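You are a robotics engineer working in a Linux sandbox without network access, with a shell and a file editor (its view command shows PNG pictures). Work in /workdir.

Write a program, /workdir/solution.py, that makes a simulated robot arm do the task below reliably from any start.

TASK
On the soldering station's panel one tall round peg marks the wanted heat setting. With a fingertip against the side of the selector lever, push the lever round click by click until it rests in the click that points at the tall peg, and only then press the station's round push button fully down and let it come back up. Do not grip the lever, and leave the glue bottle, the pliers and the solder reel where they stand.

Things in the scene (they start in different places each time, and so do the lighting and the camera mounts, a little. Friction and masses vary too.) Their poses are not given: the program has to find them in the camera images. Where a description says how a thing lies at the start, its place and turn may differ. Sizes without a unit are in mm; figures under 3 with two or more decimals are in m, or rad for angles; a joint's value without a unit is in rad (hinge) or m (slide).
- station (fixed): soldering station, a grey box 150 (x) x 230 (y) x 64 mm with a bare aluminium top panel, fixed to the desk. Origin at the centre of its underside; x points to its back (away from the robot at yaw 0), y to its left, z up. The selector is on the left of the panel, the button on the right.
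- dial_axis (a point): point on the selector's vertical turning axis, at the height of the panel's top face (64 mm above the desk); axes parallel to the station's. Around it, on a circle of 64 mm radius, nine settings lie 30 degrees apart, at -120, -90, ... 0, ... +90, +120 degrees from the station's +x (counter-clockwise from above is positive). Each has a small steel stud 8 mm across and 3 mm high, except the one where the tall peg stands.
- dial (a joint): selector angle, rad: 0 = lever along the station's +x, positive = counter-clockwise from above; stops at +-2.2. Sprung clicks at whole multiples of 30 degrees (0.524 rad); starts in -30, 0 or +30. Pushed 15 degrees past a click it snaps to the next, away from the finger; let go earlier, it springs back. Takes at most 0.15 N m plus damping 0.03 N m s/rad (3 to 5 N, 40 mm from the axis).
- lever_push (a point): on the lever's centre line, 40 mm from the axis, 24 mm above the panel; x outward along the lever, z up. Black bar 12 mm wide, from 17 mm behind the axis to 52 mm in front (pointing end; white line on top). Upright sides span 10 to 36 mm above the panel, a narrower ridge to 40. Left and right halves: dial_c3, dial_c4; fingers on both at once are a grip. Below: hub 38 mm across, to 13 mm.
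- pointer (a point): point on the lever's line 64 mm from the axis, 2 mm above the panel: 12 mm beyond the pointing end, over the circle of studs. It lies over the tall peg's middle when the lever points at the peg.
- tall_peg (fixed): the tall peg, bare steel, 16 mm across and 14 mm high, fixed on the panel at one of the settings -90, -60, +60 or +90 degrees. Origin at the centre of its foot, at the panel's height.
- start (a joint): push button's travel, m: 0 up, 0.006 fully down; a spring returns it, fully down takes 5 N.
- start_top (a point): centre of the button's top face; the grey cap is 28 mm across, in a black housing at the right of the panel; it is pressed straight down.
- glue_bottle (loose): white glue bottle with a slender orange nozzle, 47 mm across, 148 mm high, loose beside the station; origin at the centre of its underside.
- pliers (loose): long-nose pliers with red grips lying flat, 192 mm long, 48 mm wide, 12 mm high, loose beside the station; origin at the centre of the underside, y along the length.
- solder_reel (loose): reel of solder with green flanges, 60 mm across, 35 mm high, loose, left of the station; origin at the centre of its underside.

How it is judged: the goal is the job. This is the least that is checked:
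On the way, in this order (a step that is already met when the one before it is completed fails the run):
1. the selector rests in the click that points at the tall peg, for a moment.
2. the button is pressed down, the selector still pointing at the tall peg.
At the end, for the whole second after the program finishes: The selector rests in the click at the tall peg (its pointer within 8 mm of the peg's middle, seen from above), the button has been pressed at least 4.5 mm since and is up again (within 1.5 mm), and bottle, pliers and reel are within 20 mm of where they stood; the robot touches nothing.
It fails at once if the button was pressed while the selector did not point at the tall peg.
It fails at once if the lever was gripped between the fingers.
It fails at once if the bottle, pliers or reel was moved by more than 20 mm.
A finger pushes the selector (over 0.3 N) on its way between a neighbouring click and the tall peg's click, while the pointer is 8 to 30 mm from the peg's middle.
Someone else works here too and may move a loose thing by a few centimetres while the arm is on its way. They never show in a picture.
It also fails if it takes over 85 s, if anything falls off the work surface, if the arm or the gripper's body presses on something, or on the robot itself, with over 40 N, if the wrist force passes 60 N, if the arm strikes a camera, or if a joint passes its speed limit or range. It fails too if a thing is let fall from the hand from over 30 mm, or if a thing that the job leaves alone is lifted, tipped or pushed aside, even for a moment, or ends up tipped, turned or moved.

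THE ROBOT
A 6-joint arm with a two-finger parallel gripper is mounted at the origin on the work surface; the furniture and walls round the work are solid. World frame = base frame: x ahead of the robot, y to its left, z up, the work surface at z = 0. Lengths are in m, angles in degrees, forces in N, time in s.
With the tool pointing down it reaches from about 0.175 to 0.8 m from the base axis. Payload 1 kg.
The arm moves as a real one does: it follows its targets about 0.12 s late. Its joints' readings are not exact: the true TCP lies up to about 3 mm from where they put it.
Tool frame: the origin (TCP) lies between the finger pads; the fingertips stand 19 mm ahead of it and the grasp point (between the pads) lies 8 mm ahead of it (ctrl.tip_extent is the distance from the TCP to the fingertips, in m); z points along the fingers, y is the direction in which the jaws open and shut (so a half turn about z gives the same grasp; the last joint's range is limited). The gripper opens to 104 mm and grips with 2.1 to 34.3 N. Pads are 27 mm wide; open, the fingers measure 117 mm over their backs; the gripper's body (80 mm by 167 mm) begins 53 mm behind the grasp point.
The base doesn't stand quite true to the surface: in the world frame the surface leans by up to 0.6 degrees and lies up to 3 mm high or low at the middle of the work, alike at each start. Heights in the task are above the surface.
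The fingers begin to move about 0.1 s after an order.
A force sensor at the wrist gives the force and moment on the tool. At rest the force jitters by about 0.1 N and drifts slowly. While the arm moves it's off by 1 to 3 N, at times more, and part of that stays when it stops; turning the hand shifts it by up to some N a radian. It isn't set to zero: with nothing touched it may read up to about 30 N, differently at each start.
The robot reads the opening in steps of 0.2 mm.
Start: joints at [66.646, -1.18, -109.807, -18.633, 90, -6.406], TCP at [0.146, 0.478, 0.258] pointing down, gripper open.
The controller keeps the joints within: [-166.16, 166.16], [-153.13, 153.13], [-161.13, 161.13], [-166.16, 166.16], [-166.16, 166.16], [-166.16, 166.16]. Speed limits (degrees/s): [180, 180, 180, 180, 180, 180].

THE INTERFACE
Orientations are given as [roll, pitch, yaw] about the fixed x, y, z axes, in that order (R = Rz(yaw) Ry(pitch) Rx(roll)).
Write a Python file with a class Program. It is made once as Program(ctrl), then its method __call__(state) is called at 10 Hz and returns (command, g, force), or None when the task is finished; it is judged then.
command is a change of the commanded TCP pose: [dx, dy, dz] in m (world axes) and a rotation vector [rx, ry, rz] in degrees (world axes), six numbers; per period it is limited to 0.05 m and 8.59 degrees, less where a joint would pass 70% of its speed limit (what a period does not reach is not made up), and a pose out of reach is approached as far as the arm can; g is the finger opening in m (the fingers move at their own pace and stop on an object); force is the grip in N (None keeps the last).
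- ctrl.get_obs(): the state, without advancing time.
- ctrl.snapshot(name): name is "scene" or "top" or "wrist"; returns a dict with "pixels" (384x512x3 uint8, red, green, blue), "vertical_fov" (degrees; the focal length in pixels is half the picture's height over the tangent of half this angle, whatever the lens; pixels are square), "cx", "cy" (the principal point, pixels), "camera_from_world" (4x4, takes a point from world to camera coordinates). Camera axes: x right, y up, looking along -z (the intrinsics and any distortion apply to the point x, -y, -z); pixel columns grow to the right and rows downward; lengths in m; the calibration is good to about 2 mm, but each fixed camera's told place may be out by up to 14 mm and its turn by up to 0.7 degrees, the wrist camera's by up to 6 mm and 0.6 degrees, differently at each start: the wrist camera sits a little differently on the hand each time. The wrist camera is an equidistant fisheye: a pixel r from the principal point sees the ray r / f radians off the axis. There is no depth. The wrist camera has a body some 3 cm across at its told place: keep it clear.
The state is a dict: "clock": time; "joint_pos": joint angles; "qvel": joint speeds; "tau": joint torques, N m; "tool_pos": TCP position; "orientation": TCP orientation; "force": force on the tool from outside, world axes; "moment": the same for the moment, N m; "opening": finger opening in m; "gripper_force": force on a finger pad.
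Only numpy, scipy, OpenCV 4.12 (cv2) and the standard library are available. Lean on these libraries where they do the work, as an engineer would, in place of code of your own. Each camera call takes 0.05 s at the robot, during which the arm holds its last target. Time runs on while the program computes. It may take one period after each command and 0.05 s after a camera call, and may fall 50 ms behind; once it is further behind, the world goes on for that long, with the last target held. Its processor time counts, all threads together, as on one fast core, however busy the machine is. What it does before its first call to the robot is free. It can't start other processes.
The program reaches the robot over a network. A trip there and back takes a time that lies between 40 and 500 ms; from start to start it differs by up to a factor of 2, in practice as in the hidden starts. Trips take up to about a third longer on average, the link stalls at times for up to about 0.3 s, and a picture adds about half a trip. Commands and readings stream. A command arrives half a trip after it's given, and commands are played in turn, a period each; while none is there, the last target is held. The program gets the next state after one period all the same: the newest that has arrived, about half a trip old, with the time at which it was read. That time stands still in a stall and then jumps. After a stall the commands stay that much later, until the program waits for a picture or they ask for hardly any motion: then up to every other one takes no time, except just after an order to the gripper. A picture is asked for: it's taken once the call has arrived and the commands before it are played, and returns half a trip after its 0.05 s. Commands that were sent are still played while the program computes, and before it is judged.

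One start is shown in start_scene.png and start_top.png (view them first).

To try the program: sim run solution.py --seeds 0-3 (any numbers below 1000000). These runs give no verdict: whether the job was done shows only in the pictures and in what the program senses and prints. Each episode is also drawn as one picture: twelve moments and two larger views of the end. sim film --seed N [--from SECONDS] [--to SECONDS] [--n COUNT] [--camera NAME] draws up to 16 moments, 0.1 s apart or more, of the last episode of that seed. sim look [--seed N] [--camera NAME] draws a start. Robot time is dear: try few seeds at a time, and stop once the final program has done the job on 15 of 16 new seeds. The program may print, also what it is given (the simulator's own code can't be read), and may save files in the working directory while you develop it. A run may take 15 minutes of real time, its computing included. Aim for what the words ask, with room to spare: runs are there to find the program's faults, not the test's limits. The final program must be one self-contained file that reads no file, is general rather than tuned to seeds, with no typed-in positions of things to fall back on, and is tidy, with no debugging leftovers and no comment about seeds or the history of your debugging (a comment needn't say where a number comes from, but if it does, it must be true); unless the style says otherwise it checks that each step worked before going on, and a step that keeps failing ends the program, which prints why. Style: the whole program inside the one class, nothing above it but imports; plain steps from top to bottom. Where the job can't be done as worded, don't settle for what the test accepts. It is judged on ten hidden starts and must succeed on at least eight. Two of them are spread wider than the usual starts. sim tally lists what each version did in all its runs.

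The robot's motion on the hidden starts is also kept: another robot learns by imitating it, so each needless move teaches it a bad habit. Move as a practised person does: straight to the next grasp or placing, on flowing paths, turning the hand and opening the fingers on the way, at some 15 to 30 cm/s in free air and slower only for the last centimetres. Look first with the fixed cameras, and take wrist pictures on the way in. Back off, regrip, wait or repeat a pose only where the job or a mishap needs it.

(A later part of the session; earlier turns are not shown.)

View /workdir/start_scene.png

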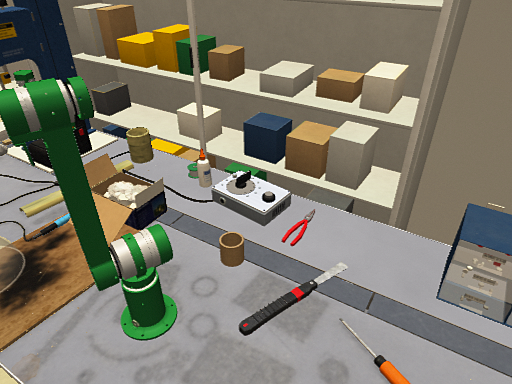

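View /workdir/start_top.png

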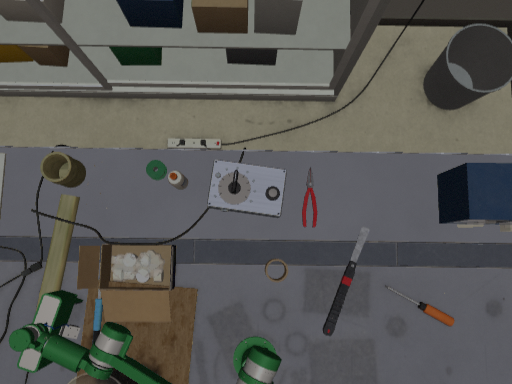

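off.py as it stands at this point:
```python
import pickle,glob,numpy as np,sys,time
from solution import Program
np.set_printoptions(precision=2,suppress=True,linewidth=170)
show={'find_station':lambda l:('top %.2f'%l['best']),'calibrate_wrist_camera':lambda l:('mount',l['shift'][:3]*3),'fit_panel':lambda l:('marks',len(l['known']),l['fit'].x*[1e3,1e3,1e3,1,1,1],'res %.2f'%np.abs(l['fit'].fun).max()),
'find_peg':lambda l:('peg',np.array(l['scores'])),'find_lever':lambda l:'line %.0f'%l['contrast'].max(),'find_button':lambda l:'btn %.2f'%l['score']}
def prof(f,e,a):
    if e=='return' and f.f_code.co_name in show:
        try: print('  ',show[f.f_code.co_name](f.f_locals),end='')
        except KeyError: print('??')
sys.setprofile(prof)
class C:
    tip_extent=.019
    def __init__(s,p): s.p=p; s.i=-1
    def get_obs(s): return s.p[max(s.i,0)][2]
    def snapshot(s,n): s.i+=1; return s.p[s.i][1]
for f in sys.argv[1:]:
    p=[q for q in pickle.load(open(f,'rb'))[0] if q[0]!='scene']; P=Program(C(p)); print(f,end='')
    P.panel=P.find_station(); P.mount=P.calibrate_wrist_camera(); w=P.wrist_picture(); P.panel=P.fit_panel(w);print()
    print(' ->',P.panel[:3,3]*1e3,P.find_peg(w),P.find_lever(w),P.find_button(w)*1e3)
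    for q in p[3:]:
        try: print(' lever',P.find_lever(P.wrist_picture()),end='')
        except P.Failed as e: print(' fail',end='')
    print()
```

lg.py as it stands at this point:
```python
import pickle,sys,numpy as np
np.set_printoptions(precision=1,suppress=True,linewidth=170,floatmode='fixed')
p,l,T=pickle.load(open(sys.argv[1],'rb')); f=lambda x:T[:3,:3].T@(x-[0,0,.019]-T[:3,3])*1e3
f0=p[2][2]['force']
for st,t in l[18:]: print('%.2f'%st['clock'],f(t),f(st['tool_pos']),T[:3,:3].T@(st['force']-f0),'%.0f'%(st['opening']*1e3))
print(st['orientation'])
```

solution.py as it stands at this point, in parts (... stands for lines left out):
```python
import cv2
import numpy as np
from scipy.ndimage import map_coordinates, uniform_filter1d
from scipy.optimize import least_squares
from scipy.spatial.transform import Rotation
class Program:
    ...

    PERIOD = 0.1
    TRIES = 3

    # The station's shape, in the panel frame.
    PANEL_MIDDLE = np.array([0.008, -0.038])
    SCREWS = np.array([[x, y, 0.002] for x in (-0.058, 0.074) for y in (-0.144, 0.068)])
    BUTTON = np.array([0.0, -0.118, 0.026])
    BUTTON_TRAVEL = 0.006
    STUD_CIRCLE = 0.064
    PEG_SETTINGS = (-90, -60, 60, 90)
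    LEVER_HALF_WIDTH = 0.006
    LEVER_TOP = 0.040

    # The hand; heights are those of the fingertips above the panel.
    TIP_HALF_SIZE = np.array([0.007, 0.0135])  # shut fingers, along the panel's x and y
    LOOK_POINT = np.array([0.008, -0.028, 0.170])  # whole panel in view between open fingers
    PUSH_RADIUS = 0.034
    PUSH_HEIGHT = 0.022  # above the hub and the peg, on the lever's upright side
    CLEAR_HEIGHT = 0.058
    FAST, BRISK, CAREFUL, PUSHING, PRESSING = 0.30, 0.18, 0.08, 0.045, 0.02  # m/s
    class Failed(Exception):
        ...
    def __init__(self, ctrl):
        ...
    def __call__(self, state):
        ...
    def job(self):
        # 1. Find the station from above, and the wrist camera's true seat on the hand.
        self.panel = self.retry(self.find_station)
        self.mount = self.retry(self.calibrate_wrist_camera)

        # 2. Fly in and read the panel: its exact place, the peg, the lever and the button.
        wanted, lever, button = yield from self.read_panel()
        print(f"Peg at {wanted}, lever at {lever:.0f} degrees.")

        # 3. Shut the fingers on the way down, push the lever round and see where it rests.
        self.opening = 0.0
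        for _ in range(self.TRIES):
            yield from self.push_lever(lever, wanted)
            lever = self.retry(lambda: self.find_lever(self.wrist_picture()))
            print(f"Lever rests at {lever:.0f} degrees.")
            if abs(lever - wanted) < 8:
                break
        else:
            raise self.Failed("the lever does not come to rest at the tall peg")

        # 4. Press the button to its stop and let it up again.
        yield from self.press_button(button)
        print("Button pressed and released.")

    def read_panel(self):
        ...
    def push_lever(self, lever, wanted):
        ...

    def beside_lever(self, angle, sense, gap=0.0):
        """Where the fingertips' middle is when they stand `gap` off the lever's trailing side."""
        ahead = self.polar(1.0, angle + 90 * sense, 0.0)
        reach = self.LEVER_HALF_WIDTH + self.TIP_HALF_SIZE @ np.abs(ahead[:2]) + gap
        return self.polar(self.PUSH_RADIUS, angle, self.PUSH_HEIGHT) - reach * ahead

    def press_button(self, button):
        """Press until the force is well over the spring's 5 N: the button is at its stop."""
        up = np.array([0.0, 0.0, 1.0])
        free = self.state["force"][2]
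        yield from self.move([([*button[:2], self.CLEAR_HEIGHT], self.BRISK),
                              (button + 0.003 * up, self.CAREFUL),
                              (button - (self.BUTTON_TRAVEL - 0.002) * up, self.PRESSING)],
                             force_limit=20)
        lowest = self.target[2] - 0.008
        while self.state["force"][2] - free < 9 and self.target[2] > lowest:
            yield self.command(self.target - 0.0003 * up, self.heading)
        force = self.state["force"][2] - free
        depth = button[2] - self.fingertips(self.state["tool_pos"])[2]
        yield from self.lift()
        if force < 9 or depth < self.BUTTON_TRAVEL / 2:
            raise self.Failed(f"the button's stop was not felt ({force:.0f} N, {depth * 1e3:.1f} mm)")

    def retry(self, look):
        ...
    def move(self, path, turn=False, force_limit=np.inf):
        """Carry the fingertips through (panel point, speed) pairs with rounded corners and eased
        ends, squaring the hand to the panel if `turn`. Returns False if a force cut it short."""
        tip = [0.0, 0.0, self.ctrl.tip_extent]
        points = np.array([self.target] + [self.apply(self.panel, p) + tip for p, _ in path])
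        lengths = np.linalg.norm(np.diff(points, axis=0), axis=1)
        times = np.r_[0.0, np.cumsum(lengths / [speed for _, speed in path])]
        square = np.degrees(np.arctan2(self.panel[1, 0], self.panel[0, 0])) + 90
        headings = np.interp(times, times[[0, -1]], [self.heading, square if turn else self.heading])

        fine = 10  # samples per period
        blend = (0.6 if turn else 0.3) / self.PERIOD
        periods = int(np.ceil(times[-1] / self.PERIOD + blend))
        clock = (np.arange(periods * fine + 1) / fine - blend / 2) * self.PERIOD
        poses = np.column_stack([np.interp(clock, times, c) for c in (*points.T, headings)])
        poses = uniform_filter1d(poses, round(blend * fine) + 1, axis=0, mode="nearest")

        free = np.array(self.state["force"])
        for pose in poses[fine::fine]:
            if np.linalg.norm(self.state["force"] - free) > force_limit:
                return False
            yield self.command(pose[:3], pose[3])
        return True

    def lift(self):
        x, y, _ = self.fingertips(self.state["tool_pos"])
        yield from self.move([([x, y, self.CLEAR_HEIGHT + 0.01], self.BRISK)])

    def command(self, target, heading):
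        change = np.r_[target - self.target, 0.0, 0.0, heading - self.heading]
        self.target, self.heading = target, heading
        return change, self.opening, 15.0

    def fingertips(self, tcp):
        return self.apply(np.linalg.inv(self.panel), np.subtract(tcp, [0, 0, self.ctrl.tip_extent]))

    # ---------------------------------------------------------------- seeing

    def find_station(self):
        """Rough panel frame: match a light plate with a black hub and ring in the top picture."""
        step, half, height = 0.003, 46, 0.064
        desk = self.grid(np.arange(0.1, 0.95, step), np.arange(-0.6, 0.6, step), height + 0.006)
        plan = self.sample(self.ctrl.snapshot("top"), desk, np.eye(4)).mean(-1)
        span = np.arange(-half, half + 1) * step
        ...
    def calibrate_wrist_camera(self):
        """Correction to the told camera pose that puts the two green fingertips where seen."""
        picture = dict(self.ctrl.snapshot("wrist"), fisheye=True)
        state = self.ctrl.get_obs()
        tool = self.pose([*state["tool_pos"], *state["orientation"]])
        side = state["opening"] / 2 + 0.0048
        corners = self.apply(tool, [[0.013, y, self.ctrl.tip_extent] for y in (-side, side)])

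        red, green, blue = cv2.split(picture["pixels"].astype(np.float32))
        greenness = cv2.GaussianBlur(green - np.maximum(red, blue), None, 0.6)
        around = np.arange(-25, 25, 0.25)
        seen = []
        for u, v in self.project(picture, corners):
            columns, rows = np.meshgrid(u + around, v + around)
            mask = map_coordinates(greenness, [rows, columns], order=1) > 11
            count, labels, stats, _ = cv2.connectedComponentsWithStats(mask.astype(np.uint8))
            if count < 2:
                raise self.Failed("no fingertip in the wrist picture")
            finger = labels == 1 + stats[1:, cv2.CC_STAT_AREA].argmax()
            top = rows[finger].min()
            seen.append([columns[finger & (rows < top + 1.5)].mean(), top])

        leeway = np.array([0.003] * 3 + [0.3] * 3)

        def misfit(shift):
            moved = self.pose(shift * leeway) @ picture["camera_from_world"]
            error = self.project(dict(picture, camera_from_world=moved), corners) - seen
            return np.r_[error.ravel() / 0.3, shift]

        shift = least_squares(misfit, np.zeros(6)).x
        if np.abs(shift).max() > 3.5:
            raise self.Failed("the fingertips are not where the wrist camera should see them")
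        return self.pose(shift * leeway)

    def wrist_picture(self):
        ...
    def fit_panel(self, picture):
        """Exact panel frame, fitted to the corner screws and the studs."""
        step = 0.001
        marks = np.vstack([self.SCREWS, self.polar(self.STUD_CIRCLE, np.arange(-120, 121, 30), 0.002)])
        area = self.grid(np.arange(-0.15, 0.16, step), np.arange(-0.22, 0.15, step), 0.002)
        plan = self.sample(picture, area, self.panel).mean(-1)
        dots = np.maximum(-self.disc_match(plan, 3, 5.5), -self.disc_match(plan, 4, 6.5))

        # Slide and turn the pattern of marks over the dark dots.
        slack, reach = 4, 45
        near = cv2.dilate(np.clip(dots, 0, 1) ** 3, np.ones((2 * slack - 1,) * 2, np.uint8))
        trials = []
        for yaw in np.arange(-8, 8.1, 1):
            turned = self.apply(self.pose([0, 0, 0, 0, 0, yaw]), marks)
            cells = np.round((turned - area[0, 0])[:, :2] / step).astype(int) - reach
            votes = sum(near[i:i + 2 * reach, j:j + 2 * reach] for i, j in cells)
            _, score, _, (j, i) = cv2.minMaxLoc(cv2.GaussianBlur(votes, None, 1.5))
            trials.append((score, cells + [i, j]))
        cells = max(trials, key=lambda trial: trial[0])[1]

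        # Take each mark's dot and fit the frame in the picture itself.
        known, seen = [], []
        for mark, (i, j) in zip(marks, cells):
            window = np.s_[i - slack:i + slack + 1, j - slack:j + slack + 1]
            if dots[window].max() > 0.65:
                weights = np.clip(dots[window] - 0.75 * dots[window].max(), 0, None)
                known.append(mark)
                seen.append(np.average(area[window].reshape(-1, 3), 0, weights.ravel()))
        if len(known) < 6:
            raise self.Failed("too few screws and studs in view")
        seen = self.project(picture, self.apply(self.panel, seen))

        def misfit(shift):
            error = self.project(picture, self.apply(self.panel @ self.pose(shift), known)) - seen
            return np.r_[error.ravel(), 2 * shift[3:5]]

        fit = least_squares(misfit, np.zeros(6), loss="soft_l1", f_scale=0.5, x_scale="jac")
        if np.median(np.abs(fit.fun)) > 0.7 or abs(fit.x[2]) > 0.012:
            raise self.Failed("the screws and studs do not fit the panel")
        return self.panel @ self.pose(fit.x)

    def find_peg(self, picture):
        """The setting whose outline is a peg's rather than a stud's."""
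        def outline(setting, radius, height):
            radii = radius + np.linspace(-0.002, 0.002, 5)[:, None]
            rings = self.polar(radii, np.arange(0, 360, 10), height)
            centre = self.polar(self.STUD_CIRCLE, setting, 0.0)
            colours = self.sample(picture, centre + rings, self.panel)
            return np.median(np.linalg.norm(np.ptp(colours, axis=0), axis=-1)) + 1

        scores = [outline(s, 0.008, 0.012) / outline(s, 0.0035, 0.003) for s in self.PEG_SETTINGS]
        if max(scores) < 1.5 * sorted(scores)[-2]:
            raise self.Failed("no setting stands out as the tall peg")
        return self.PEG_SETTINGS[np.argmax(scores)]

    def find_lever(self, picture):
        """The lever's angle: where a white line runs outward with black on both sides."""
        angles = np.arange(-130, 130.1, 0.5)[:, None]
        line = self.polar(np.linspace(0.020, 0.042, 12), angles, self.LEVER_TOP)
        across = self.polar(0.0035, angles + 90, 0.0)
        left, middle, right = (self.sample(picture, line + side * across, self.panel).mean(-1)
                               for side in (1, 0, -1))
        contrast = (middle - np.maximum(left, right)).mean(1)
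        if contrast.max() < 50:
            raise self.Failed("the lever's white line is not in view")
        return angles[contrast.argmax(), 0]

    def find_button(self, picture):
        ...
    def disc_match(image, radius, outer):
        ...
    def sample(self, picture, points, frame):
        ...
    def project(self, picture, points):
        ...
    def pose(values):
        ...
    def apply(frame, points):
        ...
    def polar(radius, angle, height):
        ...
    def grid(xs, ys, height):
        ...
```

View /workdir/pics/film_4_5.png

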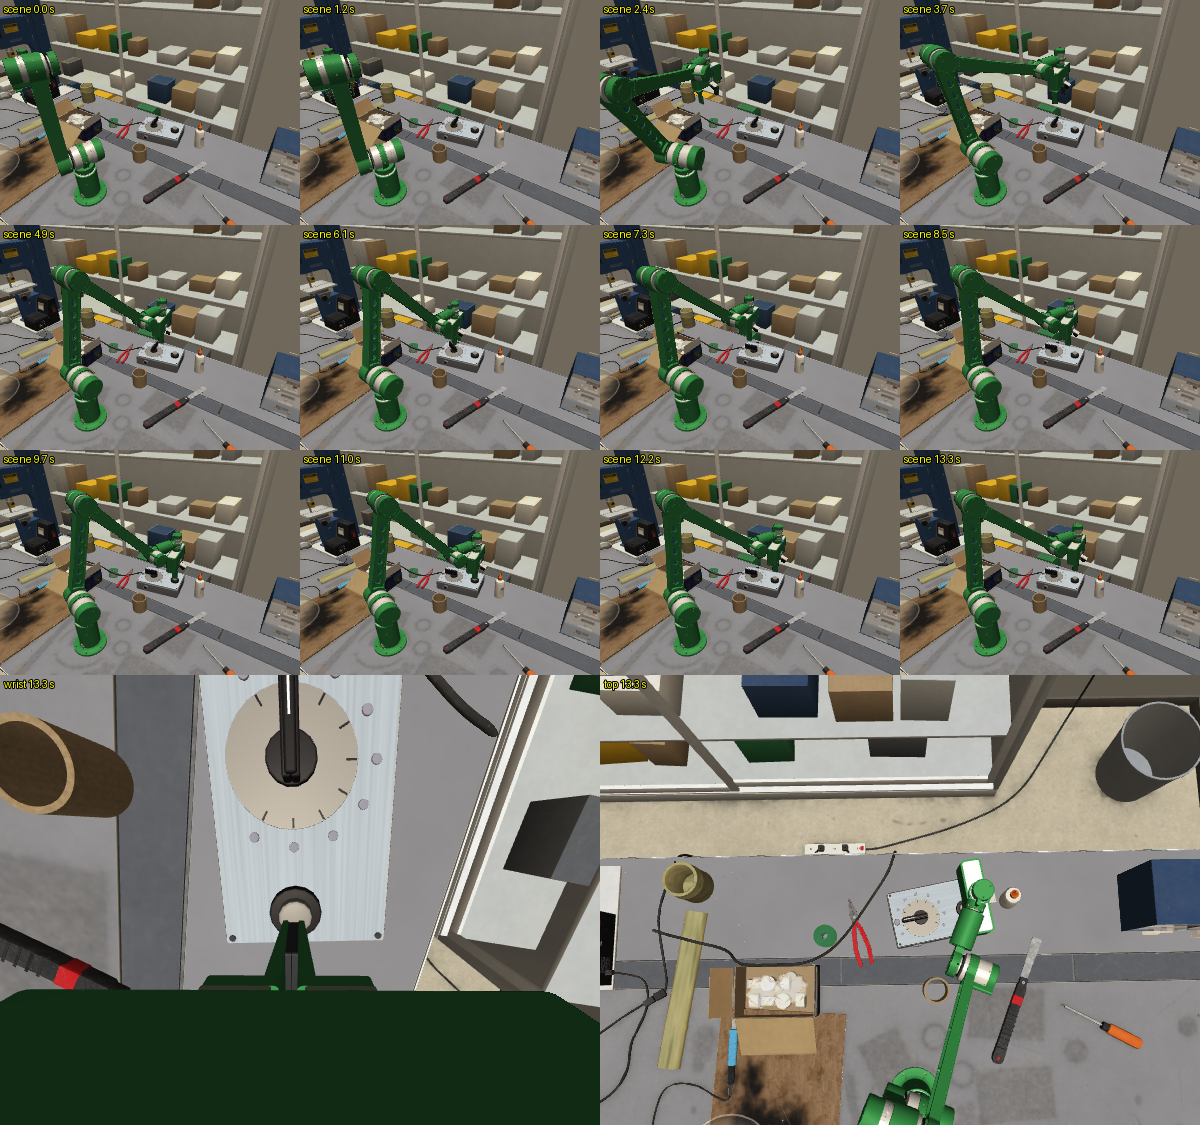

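```bash
cd /workdir; python3 - <<'E'
s=open('solution.py').read()
s=s.replace("-0.118, 0.026]","-0.118, 0.024]")
s=s.replace("{lever:.0f}","{round(lever)}")
s=s.replace('''        yield from self.press_button(button)
        print("Button pressed and released.")
''','''        free = np.array(self.state["force"])
        for _ in range(self.TRIES):
            if (yield from self.press_button(button, free[2])):
                break
        else:
            raise self.Failed("the button does not go down to its stop")

        # 5. Make sure that the hand has come away.
        for _ in range(20):
            clear = self.fingertips(self.state["tool_pos"])[2] > button[2] + 0.005
            if clear and np.linalg.norm(self.state["force"] - free) < 8:
                print("Done.")
                return
            yield self.command(self.target, self.heading)
        raise self.Failed("the hand has not come clear of the button")
''')
a=s.index("    def press_button"); b=s.index("    def retry")
s=s[:a]+'''    def press_button(self, button, free):
        """Press until the force is well over the spring's, then lift. True if the stop was felt."""
        up = np.array([0.0, 0.0, 1.0])
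        yield from self.move([([*button[:2], self.CLEAR_HEIGHT], self.BRISK),
                              (button + 0.002 * up, self.CAREFUL),
                              (button - (self.BUTTON_TRAVEL + 0.0005) * up, self.PRESSING)],
                             force_limit=20)
        lowest = self.target[2] - 0.007
        while self.state["force"][2] - free < self.STOP_FORCE and self.target[2] > lowest:
            yield self.command(self.target - 0.0003 * up, self.heading)
        force = self.state["force"][2] - free
        depth = button[2] - self.fingertips(self.state["tool_pos"])[2]
        print(f"Button pressed {depth * 1000:.1f} mm with {force:.0f} N.")
        yield from self.lift()
        return force >= self.STOP_FORCE and depth > self.BUTTON_TRAVEL / 2

'''+s[b:]
s=s.replace("    BUTTON_TRAVEL = 0.006\n","    BUTTON_TRAVEL = 0.006\n    STOP_FORCE = 9.0  # N, more than the button's spring can give\n")
s=s.replace('''        greenness = cv2.GaussianBlur(green - np.maximum(red, blue), None, 0.6)
''','''        other = np.maximum(red, blue)
        greenness = cv2.GaussianBlur((green - other) * (green > 1.12 * other), None, 0.6)
''')
s=s.replace('''            mask = map_coordinates(greenness, [rows, columns], order=1) > 11
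''','''            patch = map_coordinates(greenness, [rows, columns], order=1)
            mask = patch > max(4, np.percentile(patch, 98) / 2)
''')
open('solution.py','w').write(s)
E
rm d/r_*; cat solution.py wrap.txt > dbg.py; sim run dbg.py --seeds 0-3; python3 off.py d/r_*
cat > mo.py <<'E'
import pickle,sys,cv2,numpy as np
R=[np.hstack([q[1]['pixels'][...,::-1] for q in pickle.load(open(f,'rb'))[0][1:4]]) for f in sys.argv[1:]]
cv2.imwrite('m.png',np.vstack(R))
E
python3 mo.py d/r_*
```

View /workdir/m.png

```text
seed 0: ran (11.67 s, 0.2 s of it while the program computed)
  peaks (forces smoothed over 0.04 s; joint_speed as a share of its limit): {'wrist_N': 18.65, 'joint_speed': 0.28}
  printed:
    Peg at -60, lever at -30 degrees.
    Lever rests at -58 degrees.
    Button pressed 6.1 mm with 9 N.
    Done.
    d/r_534_111.pkl
seed 1: ran (11.32 s, 0.2 s of it while the program computed)
  peaks (forces smoothed over 0.04 s; joint_speed as a share of its limit): {'wrist_N': 23.61, 'joint_speed': 0.3}
  printed:
    Peg at 60, lever at 0 degrees.
    Lever rests at 60 degrees.
    Button pressed 5.0 mm with 12 N.
    Done.
    d/r_451_157.pkl
seed 2: ran (10.77 s, 0.18 s of it while the program computed)
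  peaks (forces smoothed over 0.04 s; joint_speed as a share of its limit): {'wrist_N': 15.96, 'joint_speed': 0.3}
  printed:
    Peg at -60, lever at -30 degrees.
    Lever rests at -61 degrees.
    Button pressed 5.2 mm with 10 N.
    Done.
    d/r_513_-40.pkl
seed 3: ran (12.26 s, 0.18 s of it while the program computed)
  peaks (forces smoothed over 0.04 s; joint_speed as a share of its limit): {'wrist_N': 18.96, 'joint_speed': 0.31}
  printed:
    Peg at -60, lever at -30 degrees.
    Lever rests at -59 degrees.
    Button pressed 6.2 mm with 10 N.
    Done.
    d/r_483_-78.pkl
seed 0 drawn, picture: /workdir/pics/film_8_0.png
seed 1 drawn, picture: /workdir/pics/film_8_1.png
seed 2 drawn, picture: /workdir/pics/film_8_2.png
seed 3 drawn, picture: /workdir/pics/film_8_3.png
4 run
d/r_451_157.pkl   top 0.67   ('mount', array([-2.61, -2.19,  2.1 ]))   ('marks', 12, array([  6.36, -15.29,  -3.56,  -0.29,   0.  ,   0.87]), 'res 0.58')
   ('peg', array([0.09, 0.12, 3.95, 0.14], dtype=float32))   line 169   btn 0.87 -> [451.18 157.6   60.44] 60 -0.5 [   0.5 -116.5   24. ]
   line 202 lever 59.5
d/r_483_-78.pkl   top 0.79   ('mount', array([0.83, 0.15, 3.43]))   ('marks', 11, array([ 1.34, 13.  , -1.28, -0.23,  0.05, -0.6 ]), 'res 0.47')
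   ('peg', array([0.15, 1.19, 0.06, 0.07], dtype=float32))   line 200   btn 0.92 -> [483.68 -78.42  62.72] -60 -30.0 [   0. -117.   24.]
   line 158 lever -59.0
d/r_513_-40.pkl   top 0.66   ('mount', array([ 1.52, -3.31, -0.53]))   ('marks', 12, array([-9.71, -1.06, -2.2 , -0.1 , -0.01, -1.31]), 'res 0.40')
   ('peg', array([0.22, 2.34, 0.13, 0.12], dtype=float32))   line 194   btn 0.89 -> [513.53 -40.11  61.8 ] -60 -30.5 [   0. -116.   24.]
   line 149 lever -61.0
d/r_534_111.pkl   top 0.68   ('mount', array([ 2.21, -2.84,  1.98]))   ('marks', 12, array([-8.75,  2.19, -1.86, -0.09,  0.06,  0.39]), 'res 0.41')
   ('peg', array([0.13, 1.6 , 0.09, 0.12], dtype=float32))   line 169   btn 0.90 -> [534.17 111.26  62.14] -60 -29.5 [   0.5 -116.    24. ]
   line 136 lever -58.0
```

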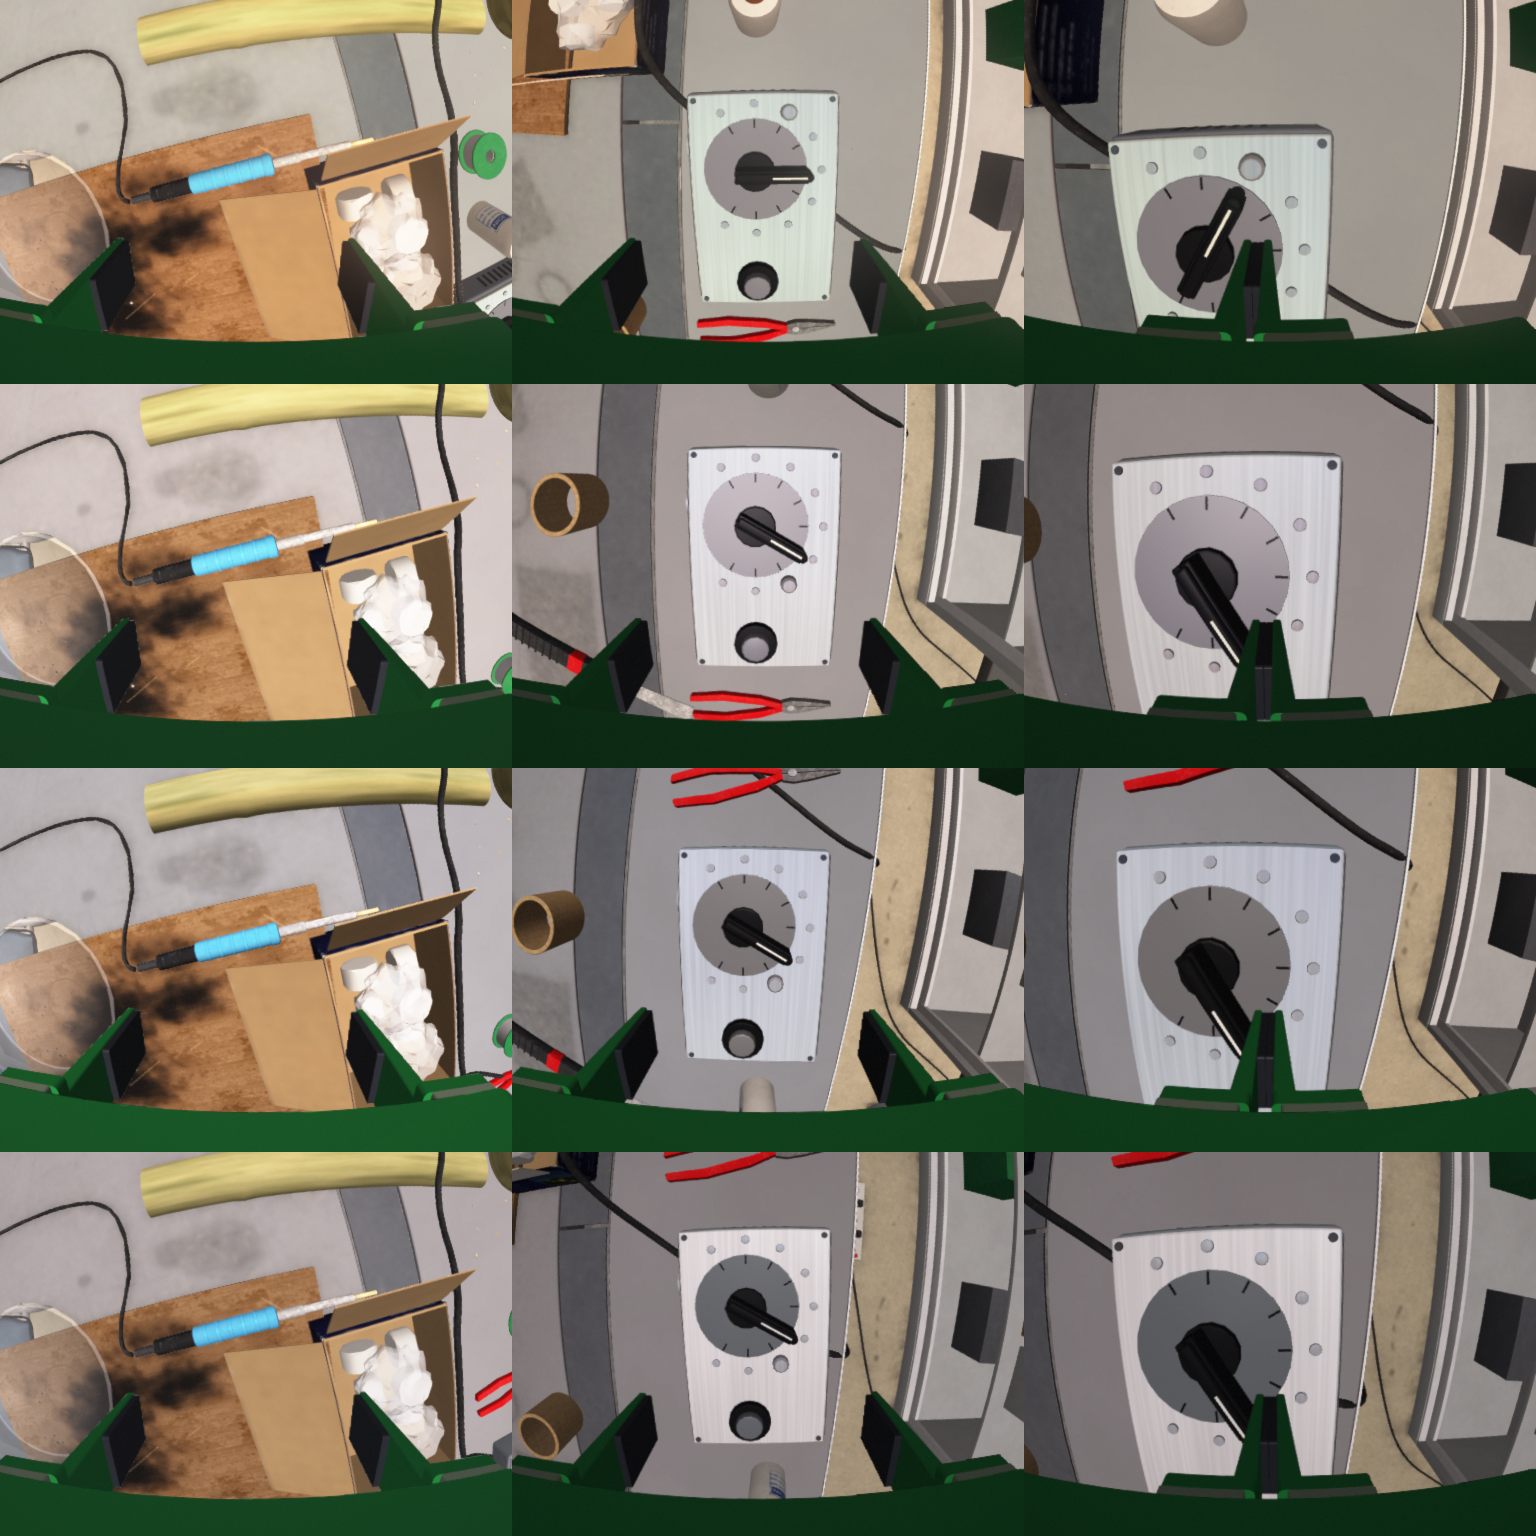

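```bash
cd /workdir; python3 lg.py d/r_534_111.pkl | sed -n '14,80p'; python3 - <<'E'
s=open('solution.py').read()
s=s.replace("gap=0.005","gap=0.008")
s=s.replace('''            votes = sum(near[i:i + 2 * reach, j:j + 2 * reach] for i, j in cells)
''','''            hits = np.array([near[i:i + 2 * reach, j:j + 2 * reach] for i, j in cells])
            votes = hits[:4].mean(0) + hits[4:].mean(0) / 2  # the studs can be faint
''')
s=s.replace("len(known) < 6","len(known) < 4")
a=s.index("    def find_peg"); b=s.index("        if max(scores) <")
s=s[:a]+'''    def find_peg(self, picture):
        """The setting that shows an edge all round a circle of the peg's size."""
        rings = self.polar(np.linspace(0.006, 0.010, 5)[:, None], np.arange(0, 360, 10), 0.012)
        scores = []
        for setting in self.PEG_SETTINGS:
            centre = self.polar(self.STUD_CIRCLE, setting, 0.0)
            colours = self.sample(picture, centre + rings, self.panel)
            scores.append(np.median(np.linalg.norm(np.ptp(colours, axis=0), axis=-1)))
'''+s[b:]
open('solution.py','w').write(s)
E
python3 off.py d/r_* d/p1* | grep -o "('peg[^)]*)"
cat > stress.py <<'E'
import pickle,numpy as np,sys,cv2
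from solution import Program
np.set_printoptions(precision=2,suppress=True,linewidth=170)
class C:
    tip_extent=.019
    def __init__(s,p): s.p=p; s.i=-1
    def get_obs(s): return s.p[max(s.i,0)][2]
    def snapshot(s,n): s.i+=1; return s.p[s.i][1]
rg=np.random.default_rng(0)
def go(p,d=np.zeros(6)):
    P=Program(C(p)); P.panel=P.find_station()@P.pose(d); P.mount=P.calibrate_wrist_camera(); w=P.wrist_picture(); P.panel=P.fit_panel(w)
    return P,w,np.r_[P.panel[:3,3]*1e3,P.find_peg(w),P.find_lever(w),P.apply(P.panel,P.find_button(w))*1e3]
for f in sys.argv[1:]:
    p=[q for q in pickle.load(open(f,'rb'))[0] if q[0]!='scene'][:3]; P,w,ref=go(p); E=[]
    m=np.zeros((384,512),'u1')
    for a in range(-120,121,30):
        if a!=ref[3]: cv2.circle(m,tuple(np.round(P.project(w,P.apply(P.panel,P.polar(.064,a,.002)))).astype(int)),6,255,-1)
    for k in range(12):
        q=[]; g=rg.uniform(.45,1.25)*rg.uniform(.94,1.06,3)
        for i,t in enumerate(p):
            im=t[1]['pixels']
            if i==2 and k%2: im=cv2.inpaint(im,m,2,cv2.INPAINT_TELEA)
            im=np.clip(cv2.GaussianBlur(im,None,rg.uniform(.2,.8))*g+rg.normal(0,2,im.shape),0,255).astype('u1'); q.append((t[0],dict(t[1],pixels=im),t[2]))
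        try: E.append(abs(go(q,rg.uniform(-1,1,6)*[.018,.018,.004,0,0,3])[2]-ref))
        except Program.Failed as e: print('FAIL',k,g,e)
    print(f,np.max(E,0))
E
python3 stress.py d/r_* d/p1*
```

```bash
cd /workdir; for s in $(seq 20 43); do sim look --seed $s --camera top; done | cut -d' ' -f2 > looks.txt; python3 - <<'E'
import pickle,cv2,numpy as np,sys
from solution import Program
st,o=pickle.load(open('d/p0.pkl','rb'))
class C:
    def get_obs(s): return st
    def snapshot(s,n): return s.s
def prof(f,e,a):
    if e=='return' and f.f_code.co_name=='find_station': print('%.2f'%f.f_locals['best'],end=' ')
sys.setprofile(prof)
c=C();P=Program(c);I=[]
for f in open('looks.txt').read().split():
    im=cv2.imread(f); c.s=dict(o['top'],pixels=im[...,::-1].copy()); T=P.find_station()
    m=np.zeros((384,512),'u1'); cv2.circle(m,tuple(P.project(c.s,P.apply(T,[.008,-.038,0])).astype(int)),50,255,-1)
    for u in P.project(c.s,P.apply(T,P.SCREWS)): cv2.circle(im,tuple(np.round(u).astype(int)),2,(0,0,255),-1)
    I.append(im[110:270,140:390])
    c.s['pixels']=cv2.inpaint(c.s['pixels'],m,3,1)
    try: P.find_station()
    except P.Failed: pass
    print('|',end=' ')
cv2.imwrite('m.png',np.vstack([np.hstack(I[i:i+6]) for i in range(0,24,6)]))
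E
```

View /workdir/m.png

```text
4.58 [41.1  4.7 84.7] [ 22.2 -24.4 163.3] [-0.3  0.1  0.0] 54
4.68 [43.3  7.7 67.9] [ 25.8 -18.9 148.7] [-1.2 -2.4  1.3] 23
4.78 [44.0  8.7 53.2] [ 29.5 -13.2 134.2] [-1.3 -1.1  0.8] 4
4.88 [44.0  8.7 41.5] [ 34.3  -6.5 116.6] [ 0.3 -1.2  1.2] 0
4.97 [44.0  8.6 32.9] [ 38.2  -0.9 101.6] [-0.1 -0.9  0.3] 0
5.08 [43.5  7.8 26.7] [41.7  4.8 83.6] [-0.3 -0.1 -1.1] 0
5.18 [42.3  5.6 23.0] [43.3  9.2 67.3] [-0.7 -2.1 -0.6] 0
5.28 [41.0  2.0 22.0] [43.9 10.5 54.0] [-0.4 -1.2 -0.2] 0
5.38 [39.9 -2.2 22.0] [44.1 10.6 42.3] [-0.5  0.5  0.3] 0
5.47 [39.1 -6.6 22.0] [43.9 10.3 33.6] [-0.6  0.0  0.4] 0
5.58 [ 37.8 -10.9  22.0] [43.3  9.2 27.4] [-0.7  0.4  0.6] 0
5.67 [ 36.3 -14.8  22.5] [42.3  6.2 23.8] [ 0.3 -0.1  0.7] 0
5.78 [ 35.3 -17.2  25.4] [41.2  2.2 21.9] [-0.4 -0.5  0.6] 0
5.88 [ 35.1 -18.3  30.9] [40.6  0.3 21.8] [1.7 4.7 1.2] 0
5.97 [ 35.8 -18.2  38.5] [39.2 -3.5 21.6] [-0.1  4.4  2.1] 0
6.08 [ 36.5 -17.9  46.5] [ 37.5 -11.5  21.2] [-0.2  1.5 -0.2] 0
6.18 [ 37.1 -17.7  52.9] [ 36.4 -18.2  22.3] [-0.6 -0.1  1.0] 0
6.28 [ 37.5 -17.6  56.7] [ 35.9 -20.9  25.5] [-1.1  0.8  0.2] 0
6.38 [ 37.6 -17.5  58.0] [ 34.7 -20.9  30.1] [ 0.7  0.1 -1.0] 0
6.48 [ 36.5 -20.5  58.0] [ 35.3 -20.3  38.2] [-1.3 -0.5  0.2] 0
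7.05 [ 33.3 -28.9  58.0] [ 37.7 -18.0  57.8] [-0.5 -0.0  0.3] 0
7.16 [ 28.1 -42.8  58.0] [ 37.8 -17.9  57.9] [-0.5  0.4  0.5] 0
7.26 [ 21.7 -59.6  58.0] [ 37.8 -17.9  57.9] [-0.6  0.2  0.2] 0
7.37 [ 15.4 -76.5  58.0] [ 37.9 -18.0  58.6] [-0.2  0.3  0.2] 0
7.47 [  9.1 -93.2  57.9] [ 36.4 -19.8  59.2] [-0.6  1.6  0.2] 0
7.57 [   4.2 -106.2   56.1] [ 32.7 -30.4  58.8] [ 0.2  0.7 -0.6] 0
7.66 [   1.3 -113.8   51.7] [ 27.8 -44.1  58.5] [-1.1 -0.2  0.1] 0
7.77 [   0.5 -116.0   44.8] [ 21.5 -62.2  58.3] [-1.0  0.8  0.4] 0
7.87 [   0.5 -116.0   36.8] [ 15.3 -79.3  58.2] [0.0 0.3 1.2] 0
7.96 [   0.5 -116.0   30.2] [  9.9 -95.1  57.8] [-0.7  0.4  0.3] 0
8.07 [   0.5 -116.0   25.5] [   4.7 -108.6   55.5] [-1.0  0.7  0.4] 0
8.16 [   0.5 -116.0   22.7] [   2.3 -114.4   52.1] [-1.0 -0.4  0.6] 0
8.26 [   0.5 -116.0   20.7] [   1.3 -116.6   45.8] [ 0.4 -0.6  0.4] 0
8.36 [   0.5 -116.0   19.0] [   0.9 -116.3   37.8] [-0.8 -1.7  0.4] 0
8.47 [   0.5 -116.0   17.9] [   0.7 -116.0   30.5] [-1.0 -0.4  0.2] 0
8.56 [   0.5 -116.0   17.5] [   0.7 -116.1   26.1] [-0.4 -0.2  0.4] 0
8.66 [   0.5 -116.0   17.5] [   0.9 -116.2   23.2] [-1.9 -0.6  1.7] 0
8.76 [   0.5 -116.0   17.2] [   0.9 -116.2   21.3] [-1.8  0.7  3.2] 0
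8.87 [   0.5 -116.0   16.9] [   0.9 -116.2   19.7] [-3.8  0.6  3.8] 0
8.96 [   0.5 -116.0   16.6] [   0.9 -116.2   18.7] [-4.1 -0.2  4.8] 0
9.06 [   0.5 -116.0   16.3] [   0.9 -116.2   18.2] [-4.7  0.1  5.0] 0
9.16 [   0.5 -116.0   16.0] [   0.9 -116.2   18.0] [-5.4  0.4  6.5] 0
9.26 [   0.5 -116.0   15.7] [   1.0 -116.2   17.9] [-7.1  0.3  8.2] 0
9.36 [   0.5 -116.0   18.9] [   1.0 -116.2   17.9] [-8.3  0.7  9.6] 0
9.45 [   0.6 -116.0   27.9] [   1.0 -116.2   17.9] [-9.6  0.6 11.0] 0
9.56 [   0.7 -116.1   42.6] [   1.0 -116.2   17.8] [-10.9   0.8  12.7] 0
9.66 [   0.9 -116.2   56.9] [   1.0 -116.2   17.8] [-12.4   0.4  14.2] 0
9.77 [   1.0 -116.2   65.4] [   1.0 -116.2   17.8] [-11.8   0.5  13.6] 0
9.86 [   1.0 -116.2   68.0] [   0.8 -116.2   19.0] [-1.1 -0.1  4.1] 0
9.96 [   1.0 -116.2   68.0] [   0.1 -116.2   25.5] [-1.3  0.0 -0.7] 0
10.07 [   1.0 -116.2   68.0] [  -0.7 -116.3   37.8] [-0.0  0.7 -0.9] 0
[-179.6   -0.2   93.1]
('peg', array([  4.98,   7.96, 115.72,   7.18], dtype=float32)
('peg', array([  9.02, 129.6 ,   2.98,   4.45], dtype=float32)
('peg', array([ 10.86, 120.57,   5.73,   6.23], dtype=float32)
('peg', array([  9.41, 120.34,   5.57,   8.73], dtype=float32)
('peg', array([  5.42,   5.19,   7.82, 138.2 ], dtype=float32)
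('peg', array([  3.1 ,   4.35, 137.52,   7.77], dtype=float32)
FAIL 2 [0.82 0.8  0.81] the fingertips are not where the wrist camera should see them
FAIL 4 [1.08 1.04 1.07] the fingertips are not where the wrist camera should see them
FAIL 5 [0.85 0.84 0.89] the fingertips are not where the wrist camera should see them
FAIL 6 [0.52 0.5  0.5 ] the fingertips are not where the wrist camera should see them
d/r_451_157.pkl [1.8  0.4  2.49 0.   0.5  0.61 0.35 2.52]
d/r_483_-78.pkl [0.27 0.32 0.74 0.   1.   0.23 0.84 0.67]
d/r_513_-40.pkl [0.31 0.4  0.98 0.   0.5  0.41 0.92 0.97]
d/r_534_111.pkl [0.12 0.14 0.31 0.   0.   0.22 0.15 0.32]
d/p1_471.pkl [0.24 0.23 1.52 0.   0.5  0.15 0.93 1.11]
d/p1_507.pkl [0.69 0.33 1.37 0.   0.5  0.33 0.6  1.02]
```

```text
0.59 0.40 | 0.73 0.40 | 0.75 0.40 | 0.71 0.40 | 0.77 0.40 | 0.63 0.40 | 0.78 0.40 | 0.67 0.40 | 0.73 0.40 | 0.69 0.40 | 0.61 0.40 | 0.73 0.40 | 0.80 0.40 | 0.69 0.40 | 0.70 0.40 | 0.73 0.40 | 0.71 0.40 | 0.66 0.40 | 0.77 0.40 | 0.74 0.40 | 0.78 0.40 | 0.71 0.40 | 0.75 0.40 | 0.78 0.40 |
```

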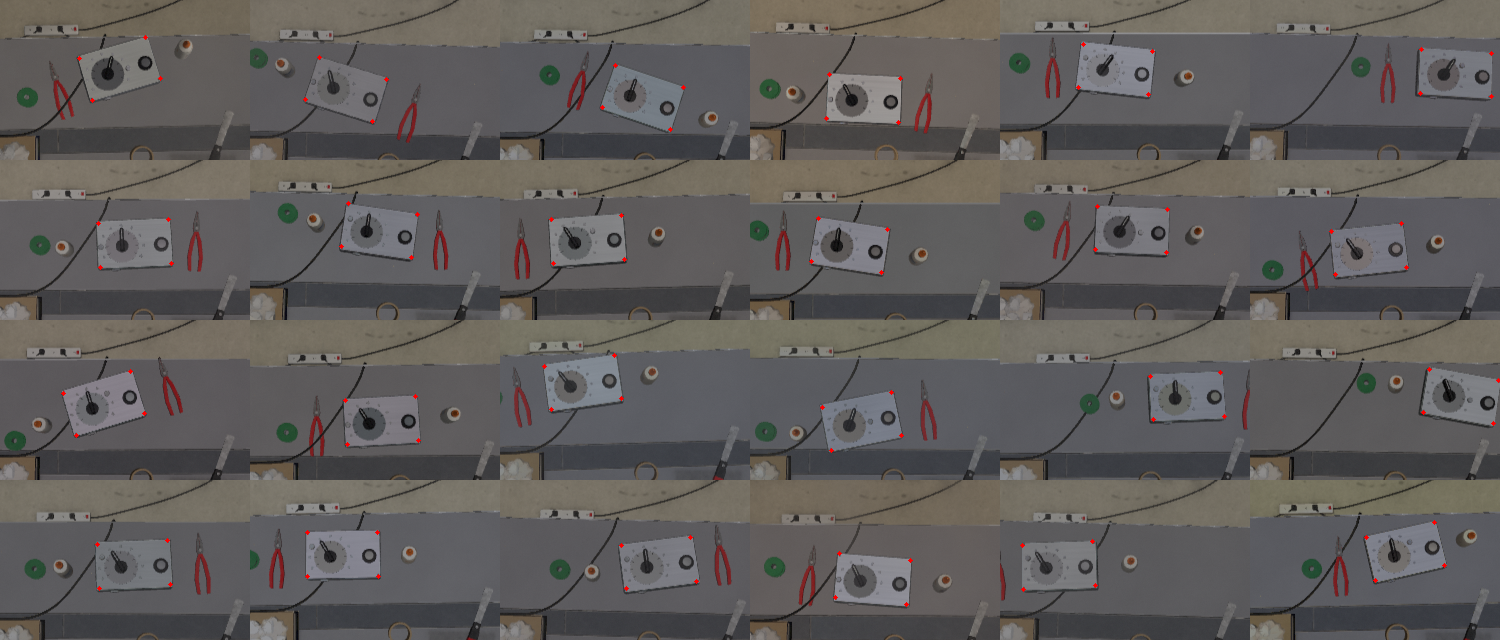

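```bash
cd /workdir; python3 - <<'E'
import pickle,cv2,numpy as np,glob
R=[]
for f in sorted(glob.glob('d/r_*'))+glob.glob('d/p1_*'):
    p=pickle.load(open(f,'rb'))[0]; r=[]
    for i in(1,2):
      for x in(105,330):
        im=p[i][1]['pixels'][210:270,x:x+60].astype('f'); g=im[...,1]-np.maximum(im[...,0],im[...,2])
        r+=[255*(im[...,::-1]/255)**.6,np.dstack([128+4*g]*3)]
    R.append(np.hstack(r))
cv2.imwrite('m.png',cv2.resize(np.clip(np.vstack(R),0,255).astype('u1'),None,fx=3.5,fy=3.5,interpolation=0))
E
```

View /workdir/m.png

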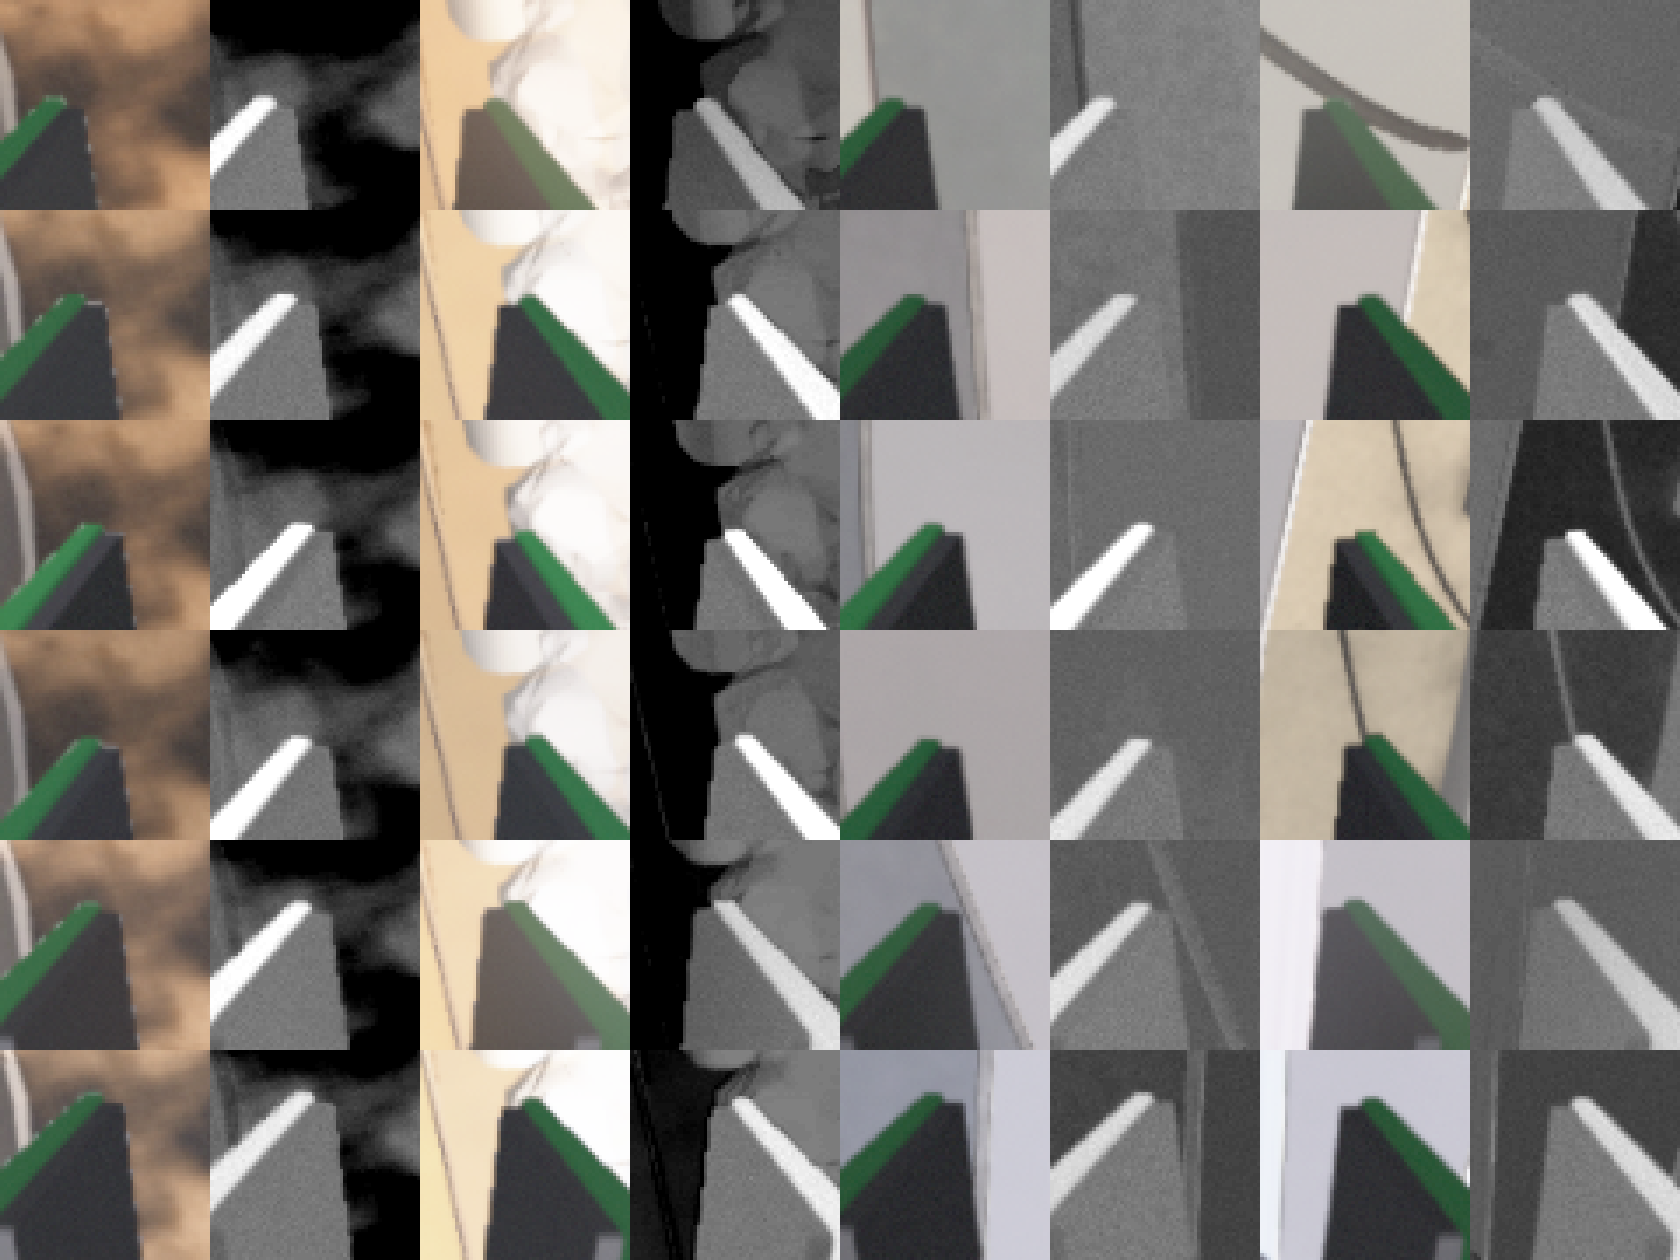

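```bash
cd /workdir; python3 - <<'E'
s=open('solution.py').read()
s=s.replace('''        other = np.maximum(red, blue)
        greenness = cv2.GaussianBlur((green - other) * (green > 1.12 * other), None, 0.6)
''','''        greenness = cv2.GaussianBlur(np.clip(green - np.maximum(red, blue), 0, None), None, 0.6)
''')
s=s.replace("patch > max(4, np.percentile(patch, 98) / 2)","patch > np.percentile(patch, [70, 98]) @ [0.6, 0.4]")
s=s.replace("contrast.max() < 50","contrast.max() < 35")
s=s.replace('''            votes = hits[:4].mean(0) + hits[4:].mean(0) / 2  # the studs can be faint
''','''            screws, studs = np.split(hits, [len(self.SCREWS)])
            votes = screws.mean(0) + studs.mean(0) / 2  # the studs can be faint
''')
open('solution.py','w').write(s)
E
python3 stress.py d/r_* d/p1*; python3 off.py d/r_* d/p1* | grep -o "\->.*"
```

```text
d/r_451_157.pkl [0.51 0.35 1.16 0.   1.   0.47 0.46 0.81]
d/r_483_-78.pkl [0.43 0.29 0.68 0.   1.   0.22 0.7  0.48]
d/r_513_-40.pkl [0.26 0.44 1.1  0.   0.5  0.42 0.96 1.07]
d/r_534_111.pkl [0.22 0.2  0.4  0.   0.5  0.47 0.21 0.41]
d/p1_471.pkl [0.23 0.35 1.32 0.   0.5  0.18 0.93 0.94]
d/p1_507.pkl [0.37 0.22 1.12 0.   0.5  0.15 0.53 0.83]
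-> [451.86 157.56  61.48] 60 -0.5 [   0.5 -116.5   24. ]
-> [483.83 -78.45  62.82] -60 -30.0 [   0. -117.   24.]
-> [513.51 -40.21  61.9 ] -60 -30.5 [   0. -116.   24.]
-> [534.18 111.14  62.22] -60 -29.5 [   0.5 -116.    24. ]
-> [462.03 -22.25  62.12] 90 0.0 [   0.  -117.5   24. ]
-> [524.99   7.83  61.91] 60 0.5 [   0. -117.   24.]
```

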